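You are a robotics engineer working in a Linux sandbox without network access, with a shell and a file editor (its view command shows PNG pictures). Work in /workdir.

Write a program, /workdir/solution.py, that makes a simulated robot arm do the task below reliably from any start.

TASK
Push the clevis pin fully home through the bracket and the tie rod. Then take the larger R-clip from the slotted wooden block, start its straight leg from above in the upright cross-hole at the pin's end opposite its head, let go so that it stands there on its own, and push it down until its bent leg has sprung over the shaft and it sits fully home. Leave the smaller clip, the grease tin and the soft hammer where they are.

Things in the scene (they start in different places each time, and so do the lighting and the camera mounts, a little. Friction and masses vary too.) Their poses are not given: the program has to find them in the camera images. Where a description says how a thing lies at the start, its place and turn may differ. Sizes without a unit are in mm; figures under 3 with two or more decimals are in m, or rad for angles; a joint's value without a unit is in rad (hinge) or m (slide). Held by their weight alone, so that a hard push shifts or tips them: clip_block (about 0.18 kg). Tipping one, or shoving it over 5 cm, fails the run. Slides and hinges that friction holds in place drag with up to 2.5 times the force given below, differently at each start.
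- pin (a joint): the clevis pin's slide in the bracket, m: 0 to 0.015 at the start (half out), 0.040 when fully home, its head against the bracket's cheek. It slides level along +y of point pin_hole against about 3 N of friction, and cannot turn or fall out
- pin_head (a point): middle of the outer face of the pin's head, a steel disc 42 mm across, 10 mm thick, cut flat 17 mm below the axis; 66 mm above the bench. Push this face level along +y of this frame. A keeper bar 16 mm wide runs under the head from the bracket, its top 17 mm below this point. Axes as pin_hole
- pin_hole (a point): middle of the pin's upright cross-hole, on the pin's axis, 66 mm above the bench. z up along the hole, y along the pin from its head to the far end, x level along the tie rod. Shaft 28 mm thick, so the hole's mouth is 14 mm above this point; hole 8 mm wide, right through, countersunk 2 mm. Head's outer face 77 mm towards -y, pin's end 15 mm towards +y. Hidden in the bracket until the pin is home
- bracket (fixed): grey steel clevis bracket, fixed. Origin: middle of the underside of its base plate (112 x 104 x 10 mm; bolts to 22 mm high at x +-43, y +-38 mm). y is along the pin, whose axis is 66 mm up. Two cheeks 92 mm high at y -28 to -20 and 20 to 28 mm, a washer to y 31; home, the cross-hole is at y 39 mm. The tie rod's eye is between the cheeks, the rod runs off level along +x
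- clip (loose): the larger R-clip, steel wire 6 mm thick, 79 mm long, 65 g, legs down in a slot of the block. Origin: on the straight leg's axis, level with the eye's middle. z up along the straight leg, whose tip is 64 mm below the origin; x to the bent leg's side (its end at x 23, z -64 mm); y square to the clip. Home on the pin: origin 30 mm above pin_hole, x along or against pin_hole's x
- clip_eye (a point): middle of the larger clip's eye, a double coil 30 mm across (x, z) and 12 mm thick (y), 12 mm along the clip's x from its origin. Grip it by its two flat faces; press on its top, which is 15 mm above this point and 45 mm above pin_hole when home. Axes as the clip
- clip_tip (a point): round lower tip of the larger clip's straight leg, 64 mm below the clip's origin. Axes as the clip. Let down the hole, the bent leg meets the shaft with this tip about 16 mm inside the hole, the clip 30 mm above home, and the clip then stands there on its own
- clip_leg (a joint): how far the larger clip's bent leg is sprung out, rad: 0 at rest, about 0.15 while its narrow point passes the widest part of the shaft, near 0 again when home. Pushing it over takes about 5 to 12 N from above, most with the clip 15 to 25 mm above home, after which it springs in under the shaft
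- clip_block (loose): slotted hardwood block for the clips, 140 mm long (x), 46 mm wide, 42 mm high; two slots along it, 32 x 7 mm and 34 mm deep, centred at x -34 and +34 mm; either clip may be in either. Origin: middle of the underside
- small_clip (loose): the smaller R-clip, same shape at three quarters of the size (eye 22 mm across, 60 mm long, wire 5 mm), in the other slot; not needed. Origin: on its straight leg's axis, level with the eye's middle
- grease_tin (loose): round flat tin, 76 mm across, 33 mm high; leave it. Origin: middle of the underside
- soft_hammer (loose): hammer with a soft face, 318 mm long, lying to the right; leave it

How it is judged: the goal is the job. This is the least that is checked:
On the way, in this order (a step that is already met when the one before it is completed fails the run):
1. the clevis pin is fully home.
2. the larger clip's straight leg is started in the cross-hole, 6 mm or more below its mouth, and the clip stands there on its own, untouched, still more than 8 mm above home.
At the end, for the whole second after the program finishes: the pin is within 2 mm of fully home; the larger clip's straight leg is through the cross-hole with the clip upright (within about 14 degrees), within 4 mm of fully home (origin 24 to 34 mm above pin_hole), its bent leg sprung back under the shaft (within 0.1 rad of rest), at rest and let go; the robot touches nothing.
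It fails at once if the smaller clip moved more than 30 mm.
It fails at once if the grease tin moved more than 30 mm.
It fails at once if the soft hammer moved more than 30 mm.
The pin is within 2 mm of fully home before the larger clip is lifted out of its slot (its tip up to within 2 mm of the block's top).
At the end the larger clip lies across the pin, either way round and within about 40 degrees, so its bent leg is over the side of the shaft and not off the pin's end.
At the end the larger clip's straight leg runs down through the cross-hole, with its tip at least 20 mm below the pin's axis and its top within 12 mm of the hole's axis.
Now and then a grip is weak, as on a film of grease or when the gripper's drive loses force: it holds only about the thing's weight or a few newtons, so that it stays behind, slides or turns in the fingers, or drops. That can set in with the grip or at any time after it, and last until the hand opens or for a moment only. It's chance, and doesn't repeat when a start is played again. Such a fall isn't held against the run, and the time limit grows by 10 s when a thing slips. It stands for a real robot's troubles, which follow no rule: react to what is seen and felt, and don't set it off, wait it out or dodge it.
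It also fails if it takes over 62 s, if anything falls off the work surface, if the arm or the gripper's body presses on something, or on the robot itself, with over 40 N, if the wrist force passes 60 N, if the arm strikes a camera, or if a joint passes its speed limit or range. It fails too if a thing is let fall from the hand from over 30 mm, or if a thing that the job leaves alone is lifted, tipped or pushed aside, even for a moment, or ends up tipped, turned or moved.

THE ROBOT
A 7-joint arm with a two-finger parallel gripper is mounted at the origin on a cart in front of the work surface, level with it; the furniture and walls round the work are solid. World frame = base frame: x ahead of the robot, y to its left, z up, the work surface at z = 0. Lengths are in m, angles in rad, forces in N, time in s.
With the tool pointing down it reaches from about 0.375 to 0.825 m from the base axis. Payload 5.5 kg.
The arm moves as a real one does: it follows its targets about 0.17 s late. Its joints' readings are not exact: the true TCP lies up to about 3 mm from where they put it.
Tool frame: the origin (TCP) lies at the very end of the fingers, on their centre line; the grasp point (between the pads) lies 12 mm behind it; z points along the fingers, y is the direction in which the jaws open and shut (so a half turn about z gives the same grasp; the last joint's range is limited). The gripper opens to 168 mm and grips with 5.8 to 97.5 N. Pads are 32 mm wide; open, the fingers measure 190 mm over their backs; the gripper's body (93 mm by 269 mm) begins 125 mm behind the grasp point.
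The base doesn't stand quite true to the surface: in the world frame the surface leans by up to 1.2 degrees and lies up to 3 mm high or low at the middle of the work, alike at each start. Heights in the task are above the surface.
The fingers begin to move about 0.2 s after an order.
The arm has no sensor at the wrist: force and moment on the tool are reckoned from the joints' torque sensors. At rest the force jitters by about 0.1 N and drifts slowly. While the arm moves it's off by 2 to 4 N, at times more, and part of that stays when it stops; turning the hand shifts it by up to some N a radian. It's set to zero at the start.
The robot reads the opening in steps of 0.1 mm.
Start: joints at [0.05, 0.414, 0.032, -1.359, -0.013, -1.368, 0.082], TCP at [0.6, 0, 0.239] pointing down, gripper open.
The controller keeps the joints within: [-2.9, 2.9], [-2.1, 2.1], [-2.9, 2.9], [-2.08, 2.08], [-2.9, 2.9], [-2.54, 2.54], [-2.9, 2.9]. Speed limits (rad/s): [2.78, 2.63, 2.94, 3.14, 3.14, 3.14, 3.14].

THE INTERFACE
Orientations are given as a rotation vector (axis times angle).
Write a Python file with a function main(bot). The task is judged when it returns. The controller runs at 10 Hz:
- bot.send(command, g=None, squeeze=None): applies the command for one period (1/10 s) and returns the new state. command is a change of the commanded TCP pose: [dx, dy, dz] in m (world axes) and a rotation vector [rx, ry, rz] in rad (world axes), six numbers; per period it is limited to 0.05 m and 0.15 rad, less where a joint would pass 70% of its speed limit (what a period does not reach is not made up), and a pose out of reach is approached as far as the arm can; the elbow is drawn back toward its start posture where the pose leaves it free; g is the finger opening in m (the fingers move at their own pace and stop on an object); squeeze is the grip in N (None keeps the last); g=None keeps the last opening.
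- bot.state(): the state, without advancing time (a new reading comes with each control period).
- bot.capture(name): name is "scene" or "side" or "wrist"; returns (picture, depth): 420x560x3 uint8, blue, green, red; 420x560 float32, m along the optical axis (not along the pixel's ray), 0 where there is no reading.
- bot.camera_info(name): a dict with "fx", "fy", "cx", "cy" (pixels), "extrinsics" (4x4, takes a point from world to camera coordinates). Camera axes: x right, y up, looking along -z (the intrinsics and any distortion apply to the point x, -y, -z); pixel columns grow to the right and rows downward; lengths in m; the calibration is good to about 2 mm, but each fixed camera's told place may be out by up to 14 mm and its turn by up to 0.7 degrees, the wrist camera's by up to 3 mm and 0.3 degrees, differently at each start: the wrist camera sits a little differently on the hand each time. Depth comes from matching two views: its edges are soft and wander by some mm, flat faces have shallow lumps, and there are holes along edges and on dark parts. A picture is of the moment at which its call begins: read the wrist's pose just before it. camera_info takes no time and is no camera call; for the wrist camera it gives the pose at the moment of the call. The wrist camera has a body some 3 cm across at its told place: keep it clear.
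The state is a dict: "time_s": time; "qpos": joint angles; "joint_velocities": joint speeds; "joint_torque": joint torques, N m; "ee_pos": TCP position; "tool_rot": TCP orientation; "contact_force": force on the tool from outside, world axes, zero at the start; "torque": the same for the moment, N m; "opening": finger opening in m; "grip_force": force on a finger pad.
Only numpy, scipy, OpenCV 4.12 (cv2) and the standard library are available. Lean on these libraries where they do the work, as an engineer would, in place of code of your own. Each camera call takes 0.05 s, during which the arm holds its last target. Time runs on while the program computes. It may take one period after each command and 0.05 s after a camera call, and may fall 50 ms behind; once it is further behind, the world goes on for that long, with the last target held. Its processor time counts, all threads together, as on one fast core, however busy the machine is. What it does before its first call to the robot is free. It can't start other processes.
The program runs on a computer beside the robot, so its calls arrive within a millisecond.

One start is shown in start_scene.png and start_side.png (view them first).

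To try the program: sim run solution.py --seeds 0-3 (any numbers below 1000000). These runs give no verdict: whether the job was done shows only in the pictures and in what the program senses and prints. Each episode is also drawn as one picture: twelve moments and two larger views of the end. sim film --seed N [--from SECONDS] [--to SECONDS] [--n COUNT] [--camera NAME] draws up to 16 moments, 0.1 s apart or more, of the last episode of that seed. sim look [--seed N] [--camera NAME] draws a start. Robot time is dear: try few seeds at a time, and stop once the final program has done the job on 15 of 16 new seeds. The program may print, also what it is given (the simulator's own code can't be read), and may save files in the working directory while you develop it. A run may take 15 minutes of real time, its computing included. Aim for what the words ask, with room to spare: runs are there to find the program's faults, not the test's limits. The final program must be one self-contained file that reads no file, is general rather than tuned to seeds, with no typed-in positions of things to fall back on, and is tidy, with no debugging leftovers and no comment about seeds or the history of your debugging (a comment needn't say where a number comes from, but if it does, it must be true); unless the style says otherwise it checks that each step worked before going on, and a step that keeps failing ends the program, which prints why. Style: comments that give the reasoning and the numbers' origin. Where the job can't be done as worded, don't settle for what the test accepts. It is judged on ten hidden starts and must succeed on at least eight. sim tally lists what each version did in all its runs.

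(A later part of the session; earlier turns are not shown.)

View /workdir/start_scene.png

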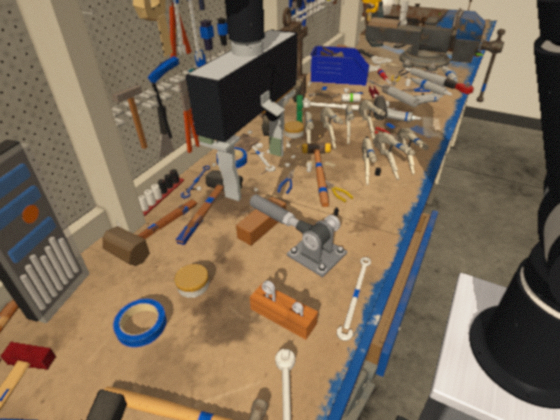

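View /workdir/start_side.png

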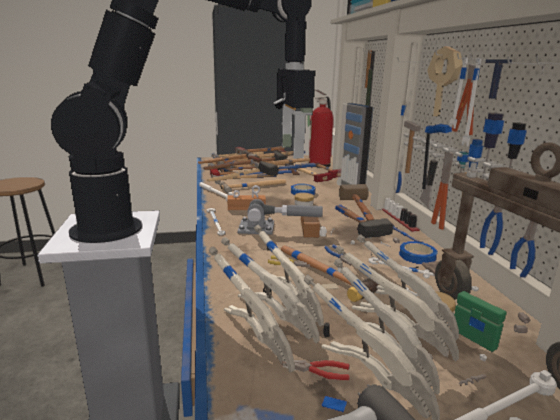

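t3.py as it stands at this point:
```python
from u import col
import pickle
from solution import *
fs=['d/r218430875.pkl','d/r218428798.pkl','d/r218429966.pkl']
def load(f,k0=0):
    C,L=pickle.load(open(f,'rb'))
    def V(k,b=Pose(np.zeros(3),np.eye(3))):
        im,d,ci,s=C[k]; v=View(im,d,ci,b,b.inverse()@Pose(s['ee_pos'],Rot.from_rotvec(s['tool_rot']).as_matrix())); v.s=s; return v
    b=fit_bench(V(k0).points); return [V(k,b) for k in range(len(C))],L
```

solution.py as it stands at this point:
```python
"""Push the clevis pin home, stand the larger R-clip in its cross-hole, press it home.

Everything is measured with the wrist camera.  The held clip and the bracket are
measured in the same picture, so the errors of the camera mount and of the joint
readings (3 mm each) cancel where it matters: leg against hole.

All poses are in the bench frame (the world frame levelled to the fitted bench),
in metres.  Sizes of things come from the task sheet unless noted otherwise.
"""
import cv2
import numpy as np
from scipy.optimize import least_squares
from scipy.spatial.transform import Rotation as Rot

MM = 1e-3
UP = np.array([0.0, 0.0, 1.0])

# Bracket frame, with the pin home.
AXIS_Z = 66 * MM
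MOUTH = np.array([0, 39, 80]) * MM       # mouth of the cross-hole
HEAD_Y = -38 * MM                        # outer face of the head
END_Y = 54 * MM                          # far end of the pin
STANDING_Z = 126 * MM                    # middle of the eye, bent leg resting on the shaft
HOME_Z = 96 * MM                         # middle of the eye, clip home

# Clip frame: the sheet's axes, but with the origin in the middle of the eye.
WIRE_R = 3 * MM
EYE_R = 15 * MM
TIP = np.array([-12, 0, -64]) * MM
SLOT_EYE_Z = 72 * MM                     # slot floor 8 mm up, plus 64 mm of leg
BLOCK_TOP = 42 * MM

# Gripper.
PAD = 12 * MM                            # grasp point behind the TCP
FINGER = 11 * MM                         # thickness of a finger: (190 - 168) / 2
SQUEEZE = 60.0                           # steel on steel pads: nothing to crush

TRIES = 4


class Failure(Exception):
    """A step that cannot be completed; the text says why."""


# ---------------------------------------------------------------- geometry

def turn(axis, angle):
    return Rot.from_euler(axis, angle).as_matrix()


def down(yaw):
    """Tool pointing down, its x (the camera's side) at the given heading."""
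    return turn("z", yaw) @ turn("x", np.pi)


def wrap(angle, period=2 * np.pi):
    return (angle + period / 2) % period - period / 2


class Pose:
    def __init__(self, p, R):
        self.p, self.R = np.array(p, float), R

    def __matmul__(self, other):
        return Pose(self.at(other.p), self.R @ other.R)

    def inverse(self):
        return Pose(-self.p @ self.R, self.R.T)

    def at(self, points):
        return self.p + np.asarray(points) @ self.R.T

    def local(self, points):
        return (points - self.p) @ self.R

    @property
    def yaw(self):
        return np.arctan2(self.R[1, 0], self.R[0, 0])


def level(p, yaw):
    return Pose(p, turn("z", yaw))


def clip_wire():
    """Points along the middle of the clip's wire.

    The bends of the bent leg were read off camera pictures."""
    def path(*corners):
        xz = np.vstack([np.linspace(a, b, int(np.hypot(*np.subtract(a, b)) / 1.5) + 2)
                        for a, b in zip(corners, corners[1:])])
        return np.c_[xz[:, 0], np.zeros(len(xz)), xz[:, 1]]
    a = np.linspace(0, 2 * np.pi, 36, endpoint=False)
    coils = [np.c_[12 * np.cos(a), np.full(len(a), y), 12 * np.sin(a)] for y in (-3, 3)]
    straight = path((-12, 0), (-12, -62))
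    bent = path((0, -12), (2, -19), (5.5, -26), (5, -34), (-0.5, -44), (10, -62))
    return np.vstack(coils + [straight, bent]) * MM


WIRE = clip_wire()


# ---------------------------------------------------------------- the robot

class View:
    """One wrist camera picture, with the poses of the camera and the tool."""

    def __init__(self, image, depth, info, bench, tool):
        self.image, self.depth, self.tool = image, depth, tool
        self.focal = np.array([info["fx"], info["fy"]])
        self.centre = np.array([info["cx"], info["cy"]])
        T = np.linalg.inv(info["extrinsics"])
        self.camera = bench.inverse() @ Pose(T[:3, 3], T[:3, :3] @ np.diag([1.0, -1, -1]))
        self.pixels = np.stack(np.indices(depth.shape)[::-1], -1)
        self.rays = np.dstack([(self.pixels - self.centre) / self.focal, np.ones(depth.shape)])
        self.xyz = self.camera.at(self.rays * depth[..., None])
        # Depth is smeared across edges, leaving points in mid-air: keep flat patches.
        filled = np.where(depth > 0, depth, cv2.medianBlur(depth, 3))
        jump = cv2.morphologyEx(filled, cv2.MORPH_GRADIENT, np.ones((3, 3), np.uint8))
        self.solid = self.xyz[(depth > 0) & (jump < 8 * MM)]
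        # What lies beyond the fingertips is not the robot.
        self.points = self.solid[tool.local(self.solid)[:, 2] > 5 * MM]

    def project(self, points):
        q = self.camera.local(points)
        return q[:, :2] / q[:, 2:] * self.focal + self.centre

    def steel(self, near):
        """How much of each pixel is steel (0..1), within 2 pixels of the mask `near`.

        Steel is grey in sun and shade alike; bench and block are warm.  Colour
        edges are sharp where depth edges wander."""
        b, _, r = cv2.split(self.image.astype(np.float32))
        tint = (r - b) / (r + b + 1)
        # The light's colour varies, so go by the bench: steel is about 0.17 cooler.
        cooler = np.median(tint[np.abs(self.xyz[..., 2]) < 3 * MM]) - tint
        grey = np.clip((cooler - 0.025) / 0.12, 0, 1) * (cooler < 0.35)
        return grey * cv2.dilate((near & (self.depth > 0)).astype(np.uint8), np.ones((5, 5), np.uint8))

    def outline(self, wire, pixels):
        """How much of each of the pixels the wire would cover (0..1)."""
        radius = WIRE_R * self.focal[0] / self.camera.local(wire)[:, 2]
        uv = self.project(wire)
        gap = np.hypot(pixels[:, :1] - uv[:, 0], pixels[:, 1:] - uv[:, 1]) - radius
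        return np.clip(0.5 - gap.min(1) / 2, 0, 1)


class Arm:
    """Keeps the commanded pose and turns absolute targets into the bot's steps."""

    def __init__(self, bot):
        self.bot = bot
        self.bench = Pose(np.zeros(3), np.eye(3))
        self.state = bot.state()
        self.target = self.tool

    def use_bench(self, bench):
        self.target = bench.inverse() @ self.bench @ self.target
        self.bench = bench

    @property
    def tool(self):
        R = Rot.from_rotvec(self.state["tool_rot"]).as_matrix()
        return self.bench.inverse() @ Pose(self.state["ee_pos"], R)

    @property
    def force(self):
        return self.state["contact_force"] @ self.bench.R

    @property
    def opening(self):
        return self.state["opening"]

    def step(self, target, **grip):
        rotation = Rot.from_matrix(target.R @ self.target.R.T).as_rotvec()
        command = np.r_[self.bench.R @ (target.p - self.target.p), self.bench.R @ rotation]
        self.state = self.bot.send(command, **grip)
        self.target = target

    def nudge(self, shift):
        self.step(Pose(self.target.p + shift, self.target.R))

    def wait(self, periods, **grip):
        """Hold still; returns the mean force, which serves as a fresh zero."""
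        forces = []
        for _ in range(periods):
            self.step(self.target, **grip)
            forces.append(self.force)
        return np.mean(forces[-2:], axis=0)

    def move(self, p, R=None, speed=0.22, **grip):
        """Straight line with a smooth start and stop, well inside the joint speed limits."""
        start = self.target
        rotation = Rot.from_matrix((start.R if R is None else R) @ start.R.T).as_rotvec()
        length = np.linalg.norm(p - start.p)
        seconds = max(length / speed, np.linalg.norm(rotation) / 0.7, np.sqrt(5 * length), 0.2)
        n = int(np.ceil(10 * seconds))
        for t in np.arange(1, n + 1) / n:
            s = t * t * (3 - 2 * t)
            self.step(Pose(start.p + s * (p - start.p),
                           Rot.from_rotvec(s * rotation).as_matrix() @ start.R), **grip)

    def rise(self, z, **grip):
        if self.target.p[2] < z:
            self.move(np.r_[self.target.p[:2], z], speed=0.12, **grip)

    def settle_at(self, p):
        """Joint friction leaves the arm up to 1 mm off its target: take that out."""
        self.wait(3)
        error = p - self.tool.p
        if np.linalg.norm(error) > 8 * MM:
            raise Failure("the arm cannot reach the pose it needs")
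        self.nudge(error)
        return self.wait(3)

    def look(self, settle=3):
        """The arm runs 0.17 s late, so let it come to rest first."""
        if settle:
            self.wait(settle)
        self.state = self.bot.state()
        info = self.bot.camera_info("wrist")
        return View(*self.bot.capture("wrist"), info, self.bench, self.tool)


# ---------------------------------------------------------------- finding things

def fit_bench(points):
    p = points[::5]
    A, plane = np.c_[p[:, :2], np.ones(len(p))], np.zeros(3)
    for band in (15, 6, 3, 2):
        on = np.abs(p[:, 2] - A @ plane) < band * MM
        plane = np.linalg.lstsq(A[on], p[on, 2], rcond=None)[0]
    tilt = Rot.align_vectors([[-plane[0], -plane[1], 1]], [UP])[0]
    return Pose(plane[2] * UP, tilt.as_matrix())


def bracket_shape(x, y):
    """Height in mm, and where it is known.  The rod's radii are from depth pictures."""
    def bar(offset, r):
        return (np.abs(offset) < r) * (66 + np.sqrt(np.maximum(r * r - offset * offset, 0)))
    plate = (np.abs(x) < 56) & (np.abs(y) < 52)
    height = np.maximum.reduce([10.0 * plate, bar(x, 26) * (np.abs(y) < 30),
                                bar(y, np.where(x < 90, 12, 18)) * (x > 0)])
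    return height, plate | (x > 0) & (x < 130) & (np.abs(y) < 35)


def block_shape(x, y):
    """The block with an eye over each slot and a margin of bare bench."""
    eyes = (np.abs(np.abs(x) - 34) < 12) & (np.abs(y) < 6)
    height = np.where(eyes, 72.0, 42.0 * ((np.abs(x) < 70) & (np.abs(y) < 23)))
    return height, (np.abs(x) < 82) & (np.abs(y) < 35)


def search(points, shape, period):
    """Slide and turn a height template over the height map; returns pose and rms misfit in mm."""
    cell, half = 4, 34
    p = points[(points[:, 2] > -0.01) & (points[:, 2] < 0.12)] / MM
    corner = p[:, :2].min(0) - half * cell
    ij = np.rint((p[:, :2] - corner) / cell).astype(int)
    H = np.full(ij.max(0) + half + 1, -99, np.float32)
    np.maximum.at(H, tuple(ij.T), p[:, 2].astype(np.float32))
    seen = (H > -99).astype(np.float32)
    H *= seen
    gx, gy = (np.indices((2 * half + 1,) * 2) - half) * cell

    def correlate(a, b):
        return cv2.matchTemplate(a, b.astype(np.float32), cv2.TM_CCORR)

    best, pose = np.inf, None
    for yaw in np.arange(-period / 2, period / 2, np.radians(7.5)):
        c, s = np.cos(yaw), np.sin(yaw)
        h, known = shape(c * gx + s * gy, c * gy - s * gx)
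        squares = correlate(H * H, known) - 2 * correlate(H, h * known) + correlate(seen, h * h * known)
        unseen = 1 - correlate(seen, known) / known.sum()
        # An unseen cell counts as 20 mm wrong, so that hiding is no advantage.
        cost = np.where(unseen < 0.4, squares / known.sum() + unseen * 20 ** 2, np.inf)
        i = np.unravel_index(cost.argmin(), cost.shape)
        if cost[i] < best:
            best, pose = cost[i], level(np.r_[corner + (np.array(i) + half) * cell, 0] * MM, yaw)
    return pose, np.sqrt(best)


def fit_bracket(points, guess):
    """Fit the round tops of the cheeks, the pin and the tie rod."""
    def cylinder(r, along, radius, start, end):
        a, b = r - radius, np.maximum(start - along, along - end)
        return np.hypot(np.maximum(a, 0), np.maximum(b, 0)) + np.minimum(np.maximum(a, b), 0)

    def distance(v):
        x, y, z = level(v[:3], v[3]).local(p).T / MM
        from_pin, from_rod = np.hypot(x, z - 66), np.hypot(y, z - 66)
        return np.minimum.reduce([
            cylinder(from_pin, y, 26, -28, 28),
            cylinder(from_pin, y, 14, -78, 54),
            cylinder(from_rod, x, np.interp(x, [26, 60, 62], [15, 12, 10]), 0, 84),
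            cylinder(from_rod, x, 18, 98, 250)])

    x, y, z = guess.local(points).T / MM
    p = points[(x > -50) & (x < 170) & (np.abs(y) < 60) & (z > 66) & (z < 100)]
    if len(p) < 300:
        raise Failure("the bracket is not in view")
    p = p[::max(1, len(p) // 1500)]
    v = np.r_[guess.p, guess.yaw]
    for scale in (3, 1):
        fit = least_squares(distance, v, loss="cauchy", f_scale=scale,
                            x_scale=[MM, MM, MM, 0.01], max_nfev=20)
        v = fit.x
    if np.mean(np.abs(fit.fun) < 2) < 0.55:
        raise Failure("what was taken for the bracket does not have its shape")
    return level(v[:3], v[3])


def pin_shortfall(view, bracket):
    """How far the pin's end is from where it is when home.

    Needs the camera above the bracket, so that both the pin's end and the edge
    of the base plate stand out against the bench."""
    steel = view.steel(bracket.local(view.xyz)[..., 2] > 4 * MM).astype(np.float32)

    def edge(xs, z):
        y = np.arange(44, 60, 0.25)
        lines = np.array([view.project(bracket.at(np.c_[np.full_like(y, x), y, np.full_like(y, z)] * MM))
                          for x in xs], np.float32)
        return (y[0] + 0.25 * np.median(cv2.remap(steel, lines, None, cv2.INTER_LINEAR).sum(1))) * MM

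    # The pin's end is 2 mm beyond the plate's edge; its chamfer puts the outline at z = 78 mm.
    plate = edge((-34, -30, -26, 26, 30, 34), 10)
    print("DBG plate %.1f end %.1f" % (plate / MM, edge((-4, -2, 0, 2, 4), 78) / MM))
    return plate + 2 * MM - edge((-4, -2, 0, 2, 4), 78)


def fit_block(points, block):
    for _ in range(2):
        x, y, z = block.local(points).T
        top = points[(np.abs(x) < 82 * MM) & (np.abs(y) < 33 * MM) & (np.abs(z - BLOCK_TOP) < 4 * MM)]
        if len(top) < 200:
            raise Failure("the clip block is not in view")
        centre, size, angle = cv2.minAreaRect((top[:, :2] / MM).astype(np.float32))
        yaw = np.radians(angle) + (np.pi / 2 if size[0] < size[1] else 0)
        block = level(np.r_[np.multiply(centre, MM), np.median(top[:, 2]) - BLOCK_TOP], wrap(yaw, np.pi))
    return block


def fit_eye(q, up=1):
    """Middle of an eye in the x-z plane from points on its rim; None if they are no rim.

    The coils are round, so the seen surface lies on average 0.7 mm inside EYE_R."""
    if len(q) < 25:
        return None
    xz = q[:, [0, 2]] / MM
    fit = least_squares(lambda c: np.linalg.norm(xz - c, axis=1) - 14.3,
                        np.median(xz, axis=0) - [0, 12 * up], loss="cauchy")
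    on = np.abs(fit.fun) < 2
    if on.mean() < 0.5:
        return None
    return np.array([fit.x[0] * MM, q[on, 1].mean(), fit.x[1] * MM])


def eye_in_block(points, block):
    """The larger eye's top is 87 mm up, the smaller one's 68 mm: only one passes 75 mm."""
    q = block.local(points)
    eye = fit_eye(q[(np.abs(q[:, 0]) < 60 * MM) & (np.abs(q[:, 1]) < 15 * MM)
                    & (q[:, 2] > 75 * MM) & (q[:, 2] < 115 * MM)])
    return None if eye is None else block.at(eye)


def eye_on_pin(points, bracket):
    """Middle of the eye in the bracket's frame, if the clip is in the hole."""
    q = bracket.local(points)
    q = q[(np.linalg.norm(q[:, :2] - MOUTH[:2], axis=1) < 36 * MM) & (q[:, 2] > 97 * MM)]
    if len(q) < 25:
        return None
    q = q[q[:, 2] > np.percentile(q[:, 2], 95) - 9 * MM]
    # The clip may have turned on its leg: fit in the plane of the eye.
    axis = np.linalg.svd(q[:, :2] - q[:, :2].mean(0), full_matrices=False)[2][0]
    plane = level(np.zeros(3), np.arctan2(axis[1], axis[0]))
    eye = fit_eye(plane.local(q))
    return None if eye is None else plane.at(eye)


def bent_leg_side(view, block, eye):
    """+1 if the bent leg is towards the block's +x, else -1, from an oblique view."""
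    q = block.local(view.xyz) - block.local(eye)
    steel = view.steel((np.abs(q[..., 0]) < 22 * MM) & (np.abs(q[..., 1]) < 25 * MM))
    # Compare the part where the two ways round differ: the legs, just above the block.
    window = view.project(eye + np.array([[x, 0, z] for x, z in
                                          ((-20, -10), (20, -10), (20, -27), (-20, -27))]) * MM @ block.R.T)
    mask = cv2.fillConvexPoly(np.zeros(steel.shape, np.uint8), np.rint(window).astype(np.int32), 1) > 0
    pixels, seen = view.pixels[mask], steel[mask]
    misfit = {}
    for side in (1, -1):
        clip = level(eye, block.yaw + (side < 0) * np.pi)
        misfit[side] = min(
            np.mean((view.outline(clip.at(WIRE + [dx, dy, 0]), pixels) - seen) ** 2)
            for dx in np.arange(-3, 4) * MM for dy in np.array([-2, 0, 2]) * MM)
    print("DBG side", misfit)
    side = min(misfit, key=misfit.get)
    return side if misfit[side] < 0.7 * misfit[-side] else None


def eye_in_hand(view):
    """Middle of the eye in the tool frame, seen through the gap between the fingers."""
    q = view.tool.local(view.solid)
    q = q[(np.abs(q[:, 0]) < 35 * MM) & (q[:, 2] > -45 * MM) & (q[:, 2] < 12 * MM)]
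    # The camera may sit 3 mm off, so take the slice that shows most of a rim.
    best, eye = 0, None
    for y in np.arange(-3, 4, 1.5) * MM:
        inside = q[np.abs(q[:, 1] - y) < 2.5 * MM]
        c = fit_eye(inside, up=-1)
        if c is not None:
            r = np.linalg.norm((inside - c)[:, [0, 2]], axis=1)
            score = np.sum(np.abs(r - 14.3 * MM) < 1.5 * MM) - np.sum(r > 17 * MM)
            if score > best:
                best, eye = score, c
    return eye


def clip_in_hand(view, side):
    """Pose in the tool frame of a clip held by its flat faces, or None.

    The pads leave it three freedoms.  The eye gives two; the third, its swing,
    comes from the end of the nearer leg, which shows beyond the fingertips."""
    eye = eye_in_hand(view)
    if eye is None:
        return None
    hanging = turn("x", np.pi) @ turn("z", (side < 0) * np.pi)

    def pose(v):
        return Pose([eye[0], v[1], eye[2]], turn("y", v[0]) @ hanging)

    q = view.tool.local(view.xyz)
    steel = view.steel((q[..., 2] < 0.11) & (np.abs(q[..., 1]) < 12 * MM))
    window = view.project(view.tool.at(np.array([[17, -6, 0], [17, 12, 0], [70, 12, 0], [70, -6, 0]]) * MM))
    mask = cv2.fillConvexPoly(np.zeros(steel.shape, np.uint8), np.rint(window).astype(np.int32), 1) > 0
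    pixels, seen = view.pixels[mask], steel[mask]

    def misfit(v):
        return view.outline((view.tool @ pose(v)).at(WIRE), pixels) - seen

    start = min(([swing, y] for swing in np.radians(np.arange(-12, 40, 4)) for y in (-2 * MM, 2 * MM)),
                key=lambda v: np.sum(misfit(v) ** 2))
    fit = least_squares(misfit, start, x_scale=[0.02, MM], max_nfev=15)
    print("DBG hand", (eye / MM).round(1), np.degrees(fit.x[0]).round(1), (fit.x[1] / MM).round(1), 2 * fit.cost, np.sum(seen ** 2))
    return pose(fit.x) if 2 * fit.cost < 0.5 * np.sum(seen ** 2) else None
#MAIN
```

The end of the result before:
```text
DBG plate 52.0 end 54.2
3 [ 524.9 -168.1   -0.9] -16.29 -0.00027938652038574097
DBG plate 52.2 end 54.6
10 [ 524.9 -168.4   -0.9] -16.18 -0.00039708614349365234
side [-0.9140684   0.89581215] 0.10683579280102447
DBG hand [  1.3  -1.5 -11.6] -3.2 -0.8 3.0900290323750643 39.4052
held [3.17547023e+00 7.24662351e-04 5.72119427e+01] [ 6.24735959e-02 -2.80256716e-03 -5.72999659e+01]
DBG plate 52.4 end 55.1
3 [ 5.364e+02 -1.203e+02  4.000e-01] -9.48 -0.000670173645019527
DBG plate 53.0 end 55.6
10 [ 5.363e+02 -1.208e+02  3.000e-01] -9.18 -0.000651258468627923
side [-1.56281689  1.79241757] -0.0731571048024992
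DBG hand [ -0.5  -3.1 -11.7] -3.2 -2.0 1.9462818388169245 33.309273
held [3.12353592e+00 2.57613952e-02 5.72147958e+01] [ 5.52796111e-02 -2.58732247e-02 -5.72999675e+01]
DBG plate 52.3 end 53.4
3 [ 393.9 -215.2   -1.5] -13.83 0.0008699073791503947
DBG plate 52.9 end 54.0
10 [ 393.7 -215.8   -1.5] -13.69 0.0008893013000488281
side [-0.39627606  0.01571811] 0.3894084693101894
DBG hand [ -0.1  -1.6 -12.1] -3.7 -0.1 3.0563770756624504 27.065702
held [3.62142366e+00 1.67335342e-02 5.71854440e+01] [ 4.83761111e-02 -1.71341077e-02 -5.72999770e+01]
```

```bash
cd /workdir; python3 - <<'E'
s=open('solution.py').read()
s=s.replace("(-0.5, -44), (10, -62))","(-0.5, -44), (8, -61))").replace("path((-12, 0), (-12, -62))","path((-12, 0), (-12, -61))")
s=s.replace("#MAIN\n",'''

# ---------------------------------------------------------------- the job

class Job:
    def __init__(self, bot):
        self.arm = Arm(bot)
        self.bracket = self.block = None
        self.pin_when_home = None

    def say(self, text):
        print("%5.1f s  %s" % (self.arm.state["time_s"], text))

    def holding(self):
        """The eye is 12 mm thick; on a leg or on nothing the jaws close to 6 mm or less."""
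        return self.arm.opening > 9 * MM

    def survey(self):
        """Two pictures cover the arm's reach: from the start pose, and from higher and nearer."""
        arm = self.arm
        far = arm.look(settle=0)
        arm.move(arm.target.p + [-0.17, 0, 0.08])
        points = np.vstack([far.points, arm.look().points])
        bench = fit_bench(points)
        arm.use_bench(bench)
        points = bench.local(points)
        bracket, bracket_misfit = search(points, bracket_shape, 2 * np.pi)
        block, block_misfit = search(points, block_shape, np.pi)
        print("DBG misfit", bracket_misfit, block_misfit)
        if bracket_misfit > 32 or block_misfit > 22:
            raise Failure("the bracket or the clip block was not found")
        self.bracket, self.block = fit_bracket(points, bracket), fit_block(points, block)
        print("DBG", self.bracket.p.round(3), np.degrees(self.bracket.yaw).round(), self.block.p.round(3), np.degrees(self.block.yaw).round())

    def look_at_pin(self, z=0.13):
        """A view down on the pin's end, clear of the fingers."""
        self.arm.rise(z)
        self.arm.move(self.bracket.at([-35 * MM, MOUTH[1], z]), down(self.bracket.yaw), g=0.04)
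        view = self.arm.look()
        self.bracket = fit_bracket(view.points, self.bracket)
        return view

    def push_pin(self, out, clear_z=0.13):
        """Push the head, at most `out` short of home, with the back of a shut finger."""
        arm, bracket = self.arm, self.bracket
        home = HEAD_Y - FINGER
        start = home - out - 10 * MM
        arm.move(bracket.at([0, start, clear_z]), down(bracket.yaw), g=0, squeeze=SQUEEZE)
        # Fingertip 4 mm below the axis: well on the head, 13 mm above the keeper bar.
        arm.move(bracket.at([0, start, AXIS_Z - 4 * MM]), speed=0.1)
        zero = arm.wait(3)
        while True:
            y = bracket.local(arm.target.p)[1]
            # The arm gives about 1 mm per 4.5 N and is two periods late: creep the last part.
            arm.nudge(bracket.R[:, 1] * (3 * MM if y < home - 6 * MM else 1 * MM))
            # Friction is up to 7.5 N and the reading up to 4 N off: 14 N is the stop.
            if (zero - arm.force) @ bracket.R[:, 1] > 14 or y > home + 12 * MM:
                break
        stopped = bracket.local(arm.tool.p)[1]
        print("DBG stopped", (stopped - home) / MM)
        arm.move(bracket.at([0, stopped - 8 * MM, AXIS_Z - 4 * MM]))
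        arm.rise(clear_z)
        return abs(stopped - home) < 6 * MM

    def pin_home(self):
        for _ in range(TRIES):
            stopped = self.push_pin(out=40 * MM)
            self.pin_when_home = pin_shortfall(self.look_at_pin(), self.bracket)
            if stopped and self.pin_when_home < 2 * MM:
                return self.say("pin home")
        raise Failure("the pin does not go home")

    def take_from_slot(self):
        """Grip the eye by its flat faces and lift the clip out.

        Returns the bent leg's side in the tool frame, or None if the clip is in no slot."""
        arm = self.arm
        arm.rise(0.135)
        # From 17 cm to the side and leaning 20 degrees, the camera sees the legs at 40 degrees.
        arm.move(self.block.at([-0.03, -0.17, 0.135]), down(self.block.yaw) @ turn("x", 0.35), g=0.04)
        oblique = arm.look()
        arm.move(self.block.at([-0.04, 0, 0.12]), down(self.block.yaw))
        points = arm.look().points
        self.block = fit_block(points, self.block)
        eye = eye_in_block(points, self.block)
        if eye is None:
            return None
        side = bent_leg_side(oblique, self.block, eye)
        if side is None:
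            raise Failure("cannot tell the clip's straight leg from its bent one")
        grip = eye - PAD * UP
        arm.move(grip + 40 * MM * UP, down(self.block.yaw))
        arm.move(grip, speed=0.08)
        arm.wait(2)
        arm.wait(5, g=0, squeeze=SQUEEZE)
        # Straight up, until the tip is above everything between here and the pin.
        arm.move(grip + 90 * MM * UP, speed=0.1)
        return side

    def tool_for(self, held, tip):
        """Tool pose that holds the clip upright and across the pin, its tip at `tip` (bracket frame)."""
        now = self.arm.target @ held
        R = turn("z", np.pi * (now.R[:, 0] @ self.bracket.R[:, 0] < 0))
        return self.bracket @ Pose(tip - R @ TIP, R) @ held.inverse()

    def start_in_hole(self, side):
        """Let the straight leg down the hole; True if it is in and ready to be let go."""
        arm = self.arm
        # 0.4 mm towards the pin's end: that way a rub holds the pin home instead of undoing it.
        aim = MOUTH + [0, 0.4 * MM, 0]
        for _ in range(TRIES):
            if not self.holding():
                return False
            # Beside the pin's end the leg shows against the bench, the bracket next to it.
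            arm.move(self.bracket.at([0, 0.085, 0.15]), down(self.bracket.yaw))
            view = arm.look()
            self.bracket = fit_bracket(view.points[view.points[:, 2] < 0.095], self.bracket)
            held = clip_in_hand(view, side) if self.holding() else None
            if held is None:
                continue
            above = self.tool_for(held, aim + 8 * MM * UP)
            arm.move(above.p + 8 * MM * UP, above.R, speed=0.1)
            arm.move(above.p)
            zero = arm.settle_at(above.p)
            if self.slipped(held):
                continue
            depth = self.lower(held, zero)
            if self.holding() and depth > 10 * MM and not self.slipped(held, 4 * MM):
                return True
            self.say("the leg did not go in")
            arm.move(above.p + 10 * MM * UP, speed=0.08)
        return False

    def slipped(self, held, limit=1.5 * MM):
        eye = eye_in_hand(self.arm.look(settle=0)) if self.holding() else None
        print("DBG eye", None if eye is None else ((eye - held.p) / MM).round(1), self.arm.state["grip_force"])
        return eye is None or np.linalg.norm((eye - held.p)[[0, 2]]) > limit

    def lower(self, held, zero):
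        """Down until the bent leg is on the shaft or something resists; returns the tip's depth."""
        arm = self.arm

        def depth(tool):
            return MOUTH[2] - self.bracket.local((tool @ held).at(TIP))[2]

        while depth(arm.target) < 15 * MM and self.holding():
            force = arm.force - zero
            print("DBG lower %.1f" % (depth(arm.tool) / MM), (force @ self.bracket.R).round(1))
            if force[2] > 6:
                break
            # Give way to the countersink's sideways push, beyond the 2 N the reading wanders.
            sideways = force[:2] - np.clip(force[:2], -2, 2)
            arm.nudge(np.r_[np.clip(0.1 * sideways, -0.6, 0.6), -1.5] * MM)
        print("DBG rest", ((arm.wait(3) - zero) @ self.bracket.R).round(1), depth(arm.tool) / MM)
        return depth(arm.tool)

    def let_go(self):
        """Open, and draw the fingers straight back off the eye."""
        arm = self.arm
        arm.wait(5, g=arm.opening + 24 * MM)
        arm.move(arm.target.at([0, 0, -45 * MM]), speed=0.1)

    def press(self, eye):
        """Press on the top of the eye with the shut fingertips until the clip stops."""
        arm, bracket = self.arm, self.bracket
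        top = eye + EYE_R * UP
        arm.move(bracket.at(top + 14 * MM * UP), down(bracket.yaw), g=0)
        arm.move(bracket.at(top + 6 * MM * UP))
        zero = arm.wait(3)
        home = HOME_Z + EYE_R
        while True:
            z = bracket.local(arm.target.p)[2]
            force = (arm.force - zero)[2]
            print("DBG press %.1f %.1f" % (z / MM, bracket.local(arm.tool.p)[2] / MM), ((arm.force - zero) @ bracket.R).round(1))
            # The spring takes up to 12 N and has let go by 8 mm above home; there 10 N is the stop.
            near = z < home + 6 * MM
            if force > (10 if near else 28) or z < home - 9 * MM:
                break
            arm.nudge(-UP * (0.8 * MM if near else 2 * MM))
        arm.move(arm.target.p + 30 * MM * UP, speed=0.1)

    def run(self):
        self.survey()
        self.pin_home()
        for _ in range(TRIES):
            side = self.take_from_slot()
            if side is None:
                raise Failure("the larger clip is not in the block")
            if self.start_in_hole(side):
                break
            self.say("lost")
            raise Failure("lost")
        self.let_go()
        for _ in range(TRIES):
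            view = self.look_at_pin(0.16)
            eye = eye_on_pin(view.points, self.bracket)
            print("DBG on pin", None if eye is None else (eye / MM).round(1), pin_shortfall(view, self.bracket) - self.pin_when_home)
            if eye is None:
                raise Failure("the clip is not on the pin")
            if eye[2] < HOME_Z + 3 * MM:
                return self.say("clip home")
            self.press(eye)


def main(bot):
    job = Job(bot)
    try:
        job.run()
    except Failure as why:
        job.say("stopped: %s" % why)
''')
open('solution.py','w').write(s)
E
cat solution.py rec.py > dev.py; sim run dev.py --seeds 3-4
```

```text
seed 3: ran (31.36 s, 1.16 s of it while the program computed)
  peaks (forces smoothed over 0.04 s; joint_speed as a share of its limit): {'wrist_N': 21.85, 'joint_speed': 0.31}
  printed:
    DBG misfit 18.555866789446736 14.124517863681241
    DBG [ 0.458 -0.169 -0.001] 2.0 [ 0.566  0.182 -0.   ] 27.0
    DBG stopped 0.28655626779613974
    DBG plate 52.3 end 53.1
      8.9 s  pin home
    DBG side {1: np.float64(0.046421531823207136), -1: np.float64(0.265029059227503)}
    DBG hand [  1.1  -1.7 -12.2] -1.3 -0.6 3.727784995980453 26.556103
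    DBG eye [ 0.2 -1.   3.1] 59.99952171463519
    DBG hand [ 1.1 -1.5 -9. ] -0.1 -0.5 4.96735792778091 32.83264
    DBG eye [ 0.1 -1.  -0. ] 60.00079987104982
    DBG lower -7.2 [-0.2 -0.2  0.1]
    DBG lower -7.0 [ 0.4  0.1 -0.1]
    DBG lower -6.5 [ 0.8  0.5 -0.2]
    DBG lower -5.6 [0.1 0.4 0. ]
    DBG lower -4.7 [0.1 0.2 0.7]
    DBG lower -3.4 [ 0.7 -0.1  1.4]
    DBG lower -1.6 [ 1.7 -1.2  0.6]
    DBG lower 0.3 [ 1.5 -0.3  0.6]
    DBG lower 2.0 [ 0.3 -0.7  0.4]
    DBG lower 3.5 [ 1.  -0.4  1.3]
    DBG lower 5.0 [ 0.3 -0.   1.8]
    DBG lower 6.6 [-0.5  0.1  1.6]
    DBG lower 8.1 [-1.  0.  1.]
    DBG lower 9.6 [-1.7 -0.1  0.3]
    DBG lower 11.1 [-2.  -0.2  1.4]
    DBG rest [-3.1 -0.   1.6] 14.982138506504928
    DBG eye [ 0.3 -1.   0.3] 60.00072261784226
    DBG plate 53.2 end 53.8
    DBG on pin [ 14.   40.4 125.2] 0.0002216825485229501
    DBG press 146.2 147.3 [ 0.1 -0.1 -0.2]
    DBG press 144.2 147.1 [ 0.1 -0.4  1. ]
    DBG press 142.2 146.1 [0.6 0.5 0.9]
    DBG press 140.2 144.1 [ 0.2 -0.4  1.3]
    DBG press 138.2 141.8 [ 0.3  0.5 -0.5]
    DBG press 136.2 139.7 [0.3 1.3 0.5]
    DBG press 134.2 137.9 [0.3 0.4 3.6]
    DBG press 132.2 136.0 [0.3 0.5 4.8]
    DBG press 130.2 134.0 [ 0.5 -0.2  5.9]
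    DBG press 128.2 131.9 [0.8 0.9 4.9]
    DBG press 126.2 129.9 [ 0.8 -0.1  6. ]
    DBG press 124.2 127.8 [ 0.4 -0.4  4.9]
    DBG press 122.2 125.8 [ 0.3 -1.3  5.1]
    DBG press 120.2 123.8 [ 0.6 -1.1  3.2]
    DBG press 118.2 121.7 [ 0.4 -0.   2.1]
    DBG press 116.2 119.7 [ 0.7 -0.   1.9]
    DBG press 115.4 117.7 [ 0.8 -1.   0.2]
    DBG press 114.6 116.3 [-0.3 -1.   0.1]
    DBG press 113.8 115.5 [-0.5 -0.9  0.3]
    DBG press 113.0 114.8 [-0.9 -0.4  0.4]
    DBG press 112.2 114.0 [-0.4 -0.6 -0.2]
    DBG press 111.4 113.2 [ 0.2 -1.4 -0.4]
    DBG press 110.6 112.4 [-0.6 -1.5 -0.2]
    DBG press 109.8 111.5 [-0.3 -1.8  1.1]
    DBG press 109.0 110.8 [-0.  -1.8  0.7]
    DBG press 108.2 109.9 [-0.6 -1.1  0.7]
    DBG press 107.4 109.2 [-0.3 -1.2  3.9]
    DBG press 106.6 108.7 [ 1.  -1.1  8.7]
    DBG press 105.8 108.2 [ 1.6 -0.3 14.3]
    DBG plate 52.1 end 53.4
    DBG on pin [15.4 39.7 94.6] -0.00039929866790770763
     30.0 s  clip home
    d/r218900124.pkl
seed 4: ran (27.69 s, 0.89 s of it while the program computed)
  peaks (forces smoothed over 0.04 s; joint_speed as a share of its limit): {'wrist_N': 20.52, 'joint_speed': 0.37}
  printed:
    DBG misfit 17.864305335356605 13.629150612721146
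    DBG [ 0.51  -0.158 -0.   ] -14.0 [ 0.531  0.191 -0.   ] 7.0
    DBG stopped -0.3994074633
    DBG plate 52.7 end 55.6
      8.7 s  pin home
    DBG side {1: np.float64(0.07726518409367149), -1: np.float64(0.30136466794248945)}
    DBG hand [  1.6  -1.5 -12.1] -1.3 -1.1 1.9919281946835905 37.80126
    DBG eye [-0.1 -0.5  0.1] 60.00101323239505
    DBG lower -6.6 [ 0.3  0.  -0.2]
    DBG lower -7.0 [ 0.7  0.5 -0.3]
    DBG lower -6.9 [ 0.5  0.4 -0.4]
    DBG lower -5.9 [-0.   0.3  0.1]
    DBG lower -4.8 [ 0.   0.3 -0.2]
    DBG lower -3.9 [ 0.5 -0.8 -0.1]
    DBG lower -2.9 [ 0.6 -1.3  0.6]
    DBG lower -1.4 [ 0.5 -1.1 -0.7]
    DBG lower 0.8 [ 1.7 -1.  -0.4]
    DBG lower 2.9 [ 0.1 -0.4 -0.1]
    DBG lower 4.7 [-0.7 -1.2 -0.2]
    DBG lower 6.2 [-1.9 -1.4 -0.4]
    DBG lower 7.7 [-2.1 -0.4  0.1]
    DBG lower 9.3 [-2.  -0.8  0.6]
    DBG lower 10.7 [-1.8 -0.9  0.4]
    DBG rest [-1.8 -0.3 -0.5] 14.749761465315425
    DBG eye [-0.2 -0.5 -0.1] 59.99867463251576
    DBG plate 52.6 end 55.1
    DBG on pin [ 13.5  38.3 125.5] 0.0003635911941528361
    DBG press 146.5 147.7 [ 0.  -0.2  0. ]
    DBG press 144.5 147.4 [-0.4 -0.4  0.6]
    DBG press 142.5 146.4 [-0.  -1.2  0.7]
    DBG press 140.5 144.4 [ 0.2 -1.  -0. ]
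    DBG press 138.5 142.3 [-0.3 -1.   3. ]
    DBG press 136.5 140.3 [ 1.5 -1.7  4.7]
    DBG press 134.5 138.3 [ 0.5 -1.7  3.7]
    DBG press 132.5 136.2 [ 0.6 -1.5  6.1]
    DBG press 130.5 134.2 [-0.4 -1.3  5.4]
    DBG press 128.5 132.1 [-0.3 -1.7  4.7]
    DBG press 126.5 130.1 [-0.6 -2.6  3.5]
    DBG press 124.5 128.1 [-0.2 -1.8  2.5]
    DBG press 122.5 126.0 [ 0.1 -1.8  0.9]
    DBG press 120.5 124.0 [-1.4 -2.5  0.4]
    DBG press 118.5 122.0 [-0.4 -2.8  0.4]
    DBG press 116.5 120.1 [-0.6 -1.4  1.2]
    DBG press 115.7 118.1 [-1.5 -1.5  0.3]
    DBG press 114.9 116.7 [-1.1 -2.1  0.8]
    DBG press 114.1 115.8 [-0.7 -2.2  1. ]
    DBG press 113.3 115.1 [-0.5 -1.7  0.9]
    DBG press 112.5 114.4 [-1.4 -1.2  0.6]
    DBG press 111.7 113.6 [-0.5 -1.6  1. ]
    DBG press 110.9 112.9 [ 0.1 -1.3  6.7]
    DBG press 110.1 112.5 [ 0.9 -0.7 11.8]
    DBG plate 52.8 end 55.2
    DBG on pin [15.7 39.3 94.6] 0.0004154987335205154
     26.3 s  clip home
    d/r218896164.pkl
seed 3 drawn, picture: /workdir/pics/film_7_3.png
seed 4 drawn, picture: /workdir/pics/film_7_4.png
2 run
```

View /workdir/pics/film_7_3.png

```bash
cd /workdir; cat > t5.py <<'E'
from t3 import *
import sys
rows=[]
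for f in sys.argv[1:]:
    V,L=load(f); print(len(V),[(round(s['time_s'],1),round(s['grip_force'],1)) for i,(c,k,s) in enumerate(L) if i and abs(s['grip_force']-L[i-1][2]['grip_force'])>2])
    rows.append(np.hstack([cv2.resize(cv2.convertScaleAbs(v.image[140:280,190:330],alpha=1.5),(380,380),interpolation=cv2.INTER_CUBIC) for v in V[-5:]]))
cv2.imwrite('v.png',np.vstack(rows))
E
python3 t5.py d/r218900124.pkl d/r218896164.pkl
```

View /workdir/v.png

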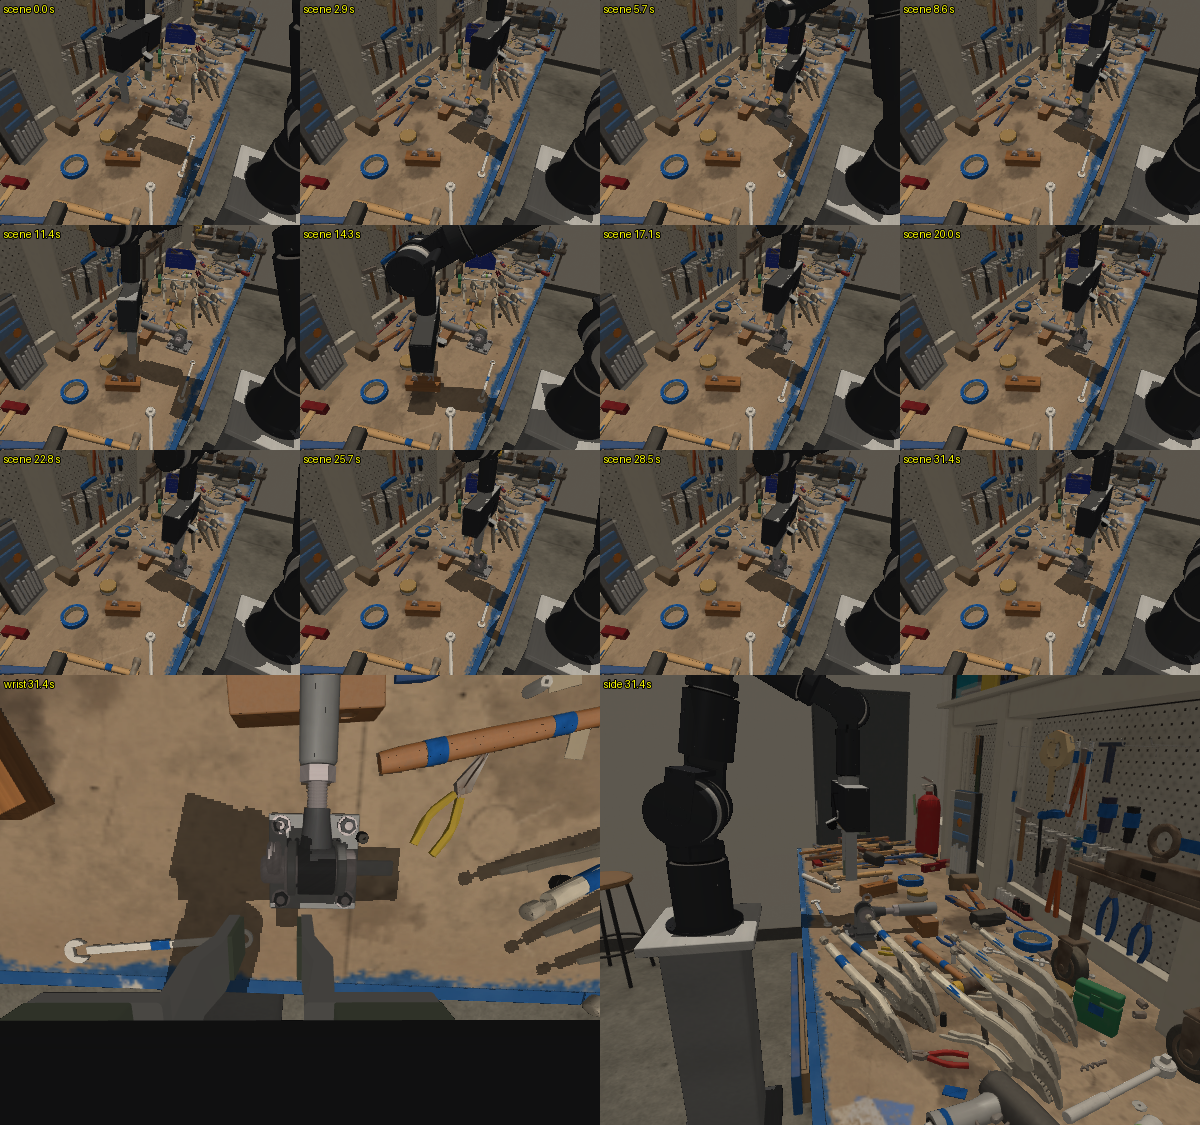

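```text
12 [(5.2, 2.8), (6.8, 4.9), (7.0, 7.2), (7.2, 0.0), (13.7, 60.0), (23.0, 0.0), (28.3, 4.1), (28.4, 6.8), (28.7, 0.0)]
10 [(5.4, 2.5), (6.6, 5.6), (6.7, 7.6), (7.0, 0.0), (13.2, 60.0), (19.7, 0.0), (24.6, 3.3), (24.7, 5.7), (25.0, 0.0)]
```

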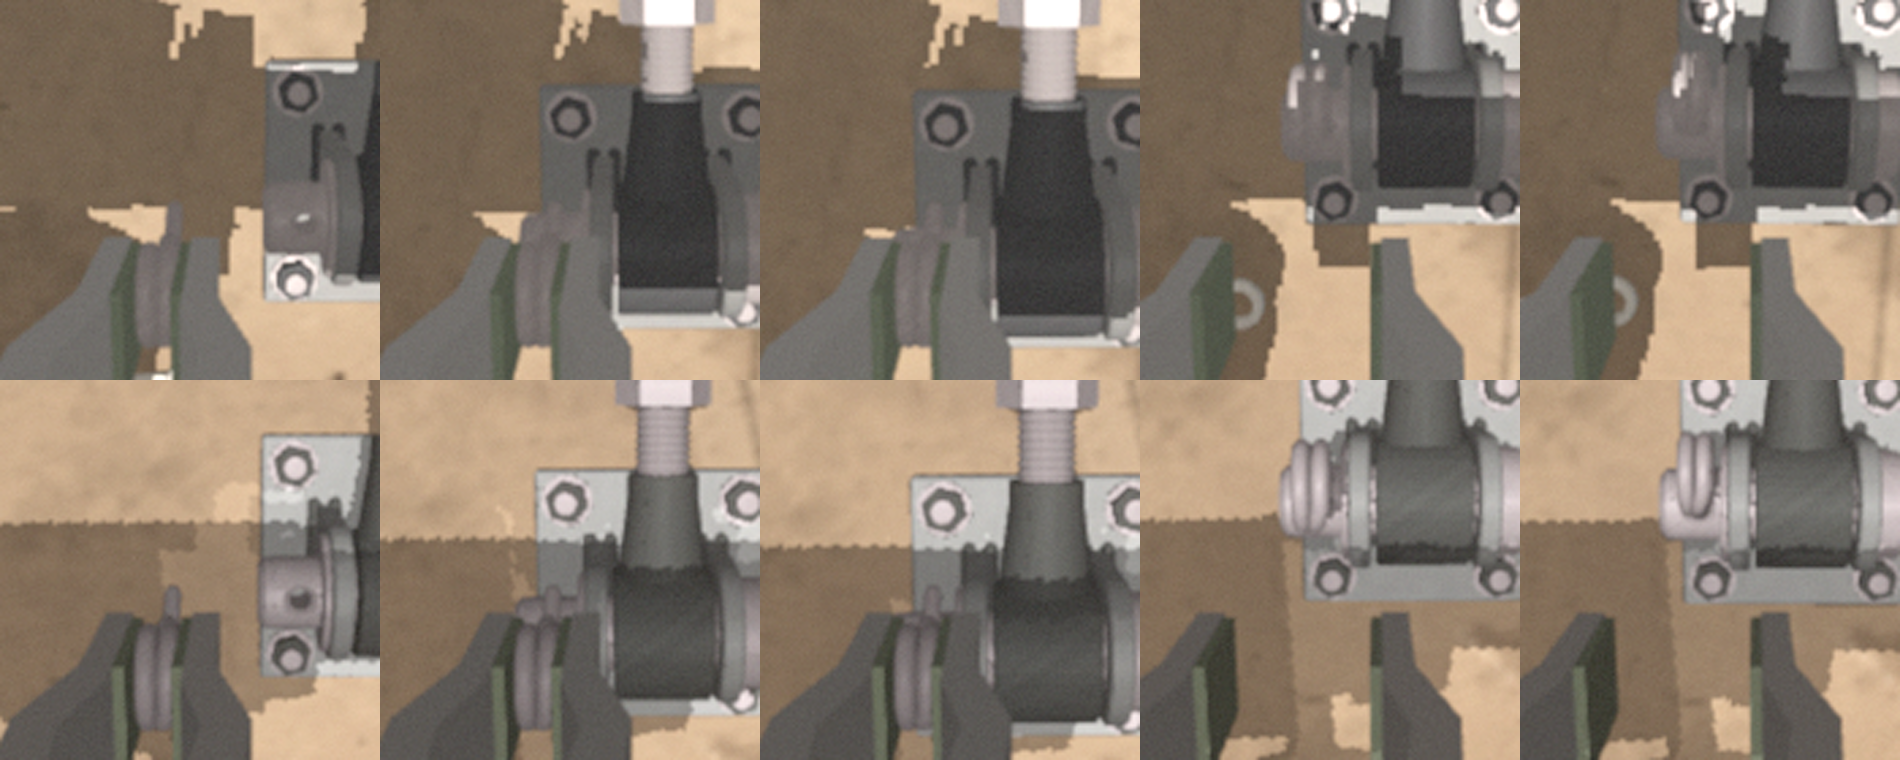

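```bash
cd /workdir; sed -i '/DBG press/d;/DBG lower/d' solution.py
sed 's/            raise Failure("lost")/            self.arm.move(self.bracket.at([-.04,.15,.2]),g=.1); self.arm.look(); raise Failure("lost")/' solution.py | cat - rec.py > dev.py; sim run dev.py --seeds 5-12 | grep -v -e plate -e drawn
```

```text
seed 5: ran (27.95 s, 0.95 s of it while the program computed)
  peaks (forces smoothed over 0.04 s; joint_speed as a share of its limit): {'wrist_N': 23.39, 'joint_speed': 0.42}
  printed:
    DBG misfit 18.147976153321846 12.821058176899959
    DBG [ 0.51  -0.061 -0.   ] 0.0 [0.575 0.087 0.   ] -34.0
    DBG stopped 1.1364952823056453
      8.6 s  pin home
    DBG side {1: np.float64(0.04420315907538386), -1: np.float64(0.2634530187564632)}
    DBG hand [  0.2  -0.1 -12.7] -1.9 -0.4 5.017392979474881 20.284
    DBG eye [ 0.1 -1.1 -0.5] 59.99920971575193
    DBG rest [-2.6 -1.8  2.3] 15.74385606322555
    DBG eye [-0.1 -1.2 -0.4] 59.99824624042958
    DBG on pin [ 13.4  39.4 125.7] 0.0002718544006347634
    DBG on pin [15.7 40.8 94.8] -3.165721893311213e-05
     26.6 s  clip home
    d/r218981048.pkl
seed 6: ran (28.62 s, 1.02 s of it while the program computed)
  peaks (forces smoothed over 0.04 s; joint_speed as a share of its limit): {'wrist_N': 21.31, 'joint_speed': 0.34}
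  printed:
    DBG misfit 19.851013184045975 12.269689619433954
    DBG [ 0.47  -0.133 -0.001] -4.0 [ 0.578  0.116 -0.   ] 0.0
    DBG stopped -0.003576918034792209
      8.9 s  pin home
    DBG side {1: np.float64(0.03949753052397215), -1: np.float64(0.2318251231451046)}
    DBG hand [  0.8  -1.6 -11.7] -1.3 -0.1 0.8959098674861491 37.971954
    DBG eye [-0.  -1.5 -0.1] 60.000597182661295
    DBG rest [ 1.1 -0.   1.6] 14.814461155485251
    DBG eye [-0.2 -1.5 -0.2] 59.999541635625064
    DBG on pin [ 13.9  39.2 124.9] 0.0002893648147583097
    DBG on pin [14.5 40.1 94.9] 8.53328704834011e-05
     27.2 s  clip home
    d/r218979100.pkl
seed 7: ran (27.69 s, 0.89 s of it while the program computed)
  peaks (forces smoothed over 0.04 s; joint_speed as a share of its limit): {'wrist_N': 16.66, 'joint_speed': 0.36}
  printed:
    DBG misfit 18.218736637658623 13.019653887240347
    DBG [ 0.522 -0.05  -0.001] -9.0 [ 0.505  0.228 -0.   ] 16.0
    DBG stopped -0.4310506685179724
      8.5 s  pin home
    DBG side {1: np.float64(0.05551698014925569), -1: np.float64(0.25924638851215565)}
    DBG hand [  0.7  -1.6 -11.7] -0.8 -1.2 3.913846986015181 27.745544
    DBG eye [ 0.5 -1.8 -0.2] 60.00334414187819
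    DBG rest [-1.9 -0.1  1. ] 15.700046988675053
    DBG eye [ 0.  -1.8 -0.1] 59.99997169710696
    DBG on pin [ 14.   38.9 125.6] -3.769683837891169e-05
    DBG on pin [14.7 39.2 94.8] -6.924629211425837e-05
     26.3 s  clip home
    d/r218980056.pkl
seed 8: ran (28.06 s, 0.96 s of it while the program computed)
  peaks (forces smoothed over 0.04 s; joint_speed as a share of its limit): {'wrist_N': 21.33, 'joint_speed': 0.36}
  printed:
    DBG misfit 18.10784605842269 14.484582769371507
    DBG [ 0.554 -0.076 -0.   ] 10.0 [ 0.586  0.179 -0.   ] -3.0
    DBG stopped 0.7153549442635645
      9.0 s  pin home
    DBG side {1: np.float64(0.037799251780381064), -1: np.float64(0.2750623450351814)}
    DBG hand [ -0.4  -3.2 -12.2] -1.0 -1.4 1.5260358856687226 30.909876
    DBG eye [ 0.2 -1.8  0.3] 59.99929351033643
    DBG rest [-1.1  0.4  0.7] 14.97403004037215
    DBG eye [-0.1 -1.8 -0.1] 60.0004634790821
    DBG on pin [ 13.6  39.4 125.9] 0.00018858766555786277
    DBG on pin [15.5 39.3 94.5] 0.0001472020149230896
     26.7 s  clip home
    d/r218982368.pkl
seed 9: ran (29.54 s, 0.64 s of it while the program computed)
  peaks (forces smoothed over 0.04 s; joint_speed as a share of its limit): {'wrist_N': 22.59, 'joint_speed': 0.31}
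  printed:
    DBG misfit 20.406830876908508 13.364536360747167
    DBG [ 0.468 -0.228 -0.001] 10.0 [ 0.646  0.133 -0.   ] 1.0
    DBG stopped 2.2909516103445657
      9.2 s  pin home
    DBG side {1: np.float64(0.07833097035150255), -1: np.float64(0.21525867509579713)}
    DBG hand [  0.2  -0.1 -11.2] -1.5 -0.2 1.1853362728401753 31.225353
    DBG eye [ 0.1  0.  -0.1] 60.09111469708728
    DBG rest [ 0.2 -0.5  0.1] 14.97131442557123
    DBG eye [-0.2 -1.4 -0.7] 60.091125740459574
    DBG on pin [ 13.2  36.1 125.1] -4.432296752929221e-05
    DBG on pin [15.3 38.7 94.4] 3.2200813293463415e-05
     28.2 s  clip home
    d/r219025159.pkl
seed 10: ran (27.25 s, 0.95 s of it while the program computed)
  peaks (forces smoothed over 0.04 s; joint_speed as a share of its limit): {'wrist_N': 23.51, 'joint_speed': 0.43}
  printed:
    DBG misfit 19.385515098431846 13.649620957918719
    DBG [ 0.505 -0.086 -0.   ] -12.0 [0.481 0.121 0.   ] 17.0
    DBG stopped -1.7167635880057166
      8.5 s  pin home
    DBG side {1: np.float64(0.04263561019560435), -1: np.float64(0.2714237619149411)}
    DBG hand [  1.3  -3.2 -11.4] -0.8 -2.1 2.596197259704745 43.133003
    DBG eye [-0.  -1.  -0.1] 60.00046670611482
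    DBG rest [-3.5 -1.  -1. ] 14.879193150738823
    DBG eye [-0.1 -1.1 -0.1] 59.99857703878661
    DBG on pin [ 14.2  40.6 125.1] 9.135055541992232e-05
    DBG on pin [16.  39.9 94.8] 0.00012681102752686024
     25.8 s  clip home
    d/r219022182.pkl
seed 11: ran (28.34 s, 0.74 s of it while the program computed)
  peaks (forces smoothed over 0.04 s; joint_speed as a share of its limit): {'wrist_N': 19.17, 'joint_speed': 0.36}
  printed:
    DBG misfit 19.654301593886746 12.564940759184527
    DBG [ 0.544 -0.154 -0.   ] -16.0 [ 0.488  0.095 -0.   ] 21.0
    DBG stopped 2.3406026894373375
      9.0 s  pin home
    DBG side {1: np.float64(0.0295744627699779), -1: np.float64(0.24812792640249226)}
    DBG hand [ 1.7 -0.  -6.8] -1.8 0.8 1.1875188749066634 45.465244
    DBG eye [-0.  -0.8  0. ] 59.99965216460623
    DBG rest [-0.4 -0.6  0.8] 15.788839731692885
    DBG eye [-0.2 -0.8  0.2] 59.999176658584474
    DBG on pin [ 12.6  33.9 125.9] -3.9726257324221304e-05
    DBG on pin [14.7 39.7 94.7] -2.4549484252928133e-05
     26.9 s  clip home
    d/r219032425.pkl
seed 12: ran (27.58 s, 0.88 s of it while the program computed)
  peaks (forces smoothed over 0.04 s; joint_speed as a share of its limit): {'wrist_N': 16.55, 'joint_speed': 0.41}
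  printed:
    DBG misfit 19.088886511200077 13.697914342021798
    DBG [ 0.541 -0.026 -0.001] -11.0 [ 0.549  0.268 -0.   ] -16.0
    DBG stopped -1.0156202474006781
      8.3 s  pin home
    DBG side {1: np.float64(0.043303560725051524), -1: np.float64(0.26336688064276864)}
    DBG hand [  0.3  -3.1 -12.3] -0.8 -1.1 1.0808820402042056 32.41451
    DBG eye [-0.3 -2.  -0.1] 59.99987200833857
    DBG rest [-1.1 -1.2 -0.6] 14.737706421379226
    DBG eye [-0.2 -1.9 -0.1] 59.99981269240379
    DBG on pin [ 13.6  39.7 124.9] 0.00034722614288329456
    DBG on pin [16.  39.7 94.3] 0.0002593002319335874
     26.2 s  clip home
    d/r219026018.pkl
8 run
```

```bash
cd /workdir; cat > kin.py <<'E'
import pickle,glob,numpy as np
from solution import *
def fk(q,L,full=False):
    R=np.eye(3);p=np.zeros(3);J=[];
    offs=[[0,0,0],[L[4],0,L[0]],[0,0,0],[L[5],0,L[1]],[L[6],0,0],[L[7],0,L[2]],[0,0,0]]
    for qi,ax,sg,o in zip(q,'zyzyzyz',[1,1,1,-1,1,-1,1],offs):
        p=p+R@o; a=R[:,'xyz'.index(ax)]*sg; J.append((a,p)); R=R@turn(ax,sg*qi)
    p=p+R@[0,0,L[3]]; R=R@turn('z',L[8])
    if full: return p,R,np.array([np.r_[np.cross(a,p-o),a] for a,o in J]).T,[o for a,o in J]
    return p,R
if __name__=='__main__':
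    S=[s for f in glob.glob('d/r*.pkl')[:6] for c,k,s in pickle.load(open(f,'rb'))[1][::12]]
    def res(L): return np.concatenate([np.r_[fk(s['qpos'],L)[0]-s['ee_pos'],.3*Rot.from_matrix(fk(s['qpos'],L)[1].T@Rot.from_rotvec(s['tool_rot']).as_matrix()).as_rotvec()] for s in S])
    r=least_squares(res,[.35,.4,.4,.4,0,0,0,0,3]); print(r.x.round(4),r.fun.std()); np.save('L.npy',r.x)
    Q=np.array([s['qpos'] for s in S]); print(Q.min(0),Q.max(0))
E
python3 kin.py
```

```text
[ 0.4816  0.52    0.4412  0.586  -0.0467  0.0155  0.4087 -0.3747  3.1416] 0.013661271555032302
[-0.39479803  0.04517223 -0.21119116 -1.95241665 -0.02538556 -1.46341559
 -0.63921509] [ 0.37326352  0.63653168  0.19912781 -1.28886314  0.47776458 -0.89171524
  0.82460495]
```

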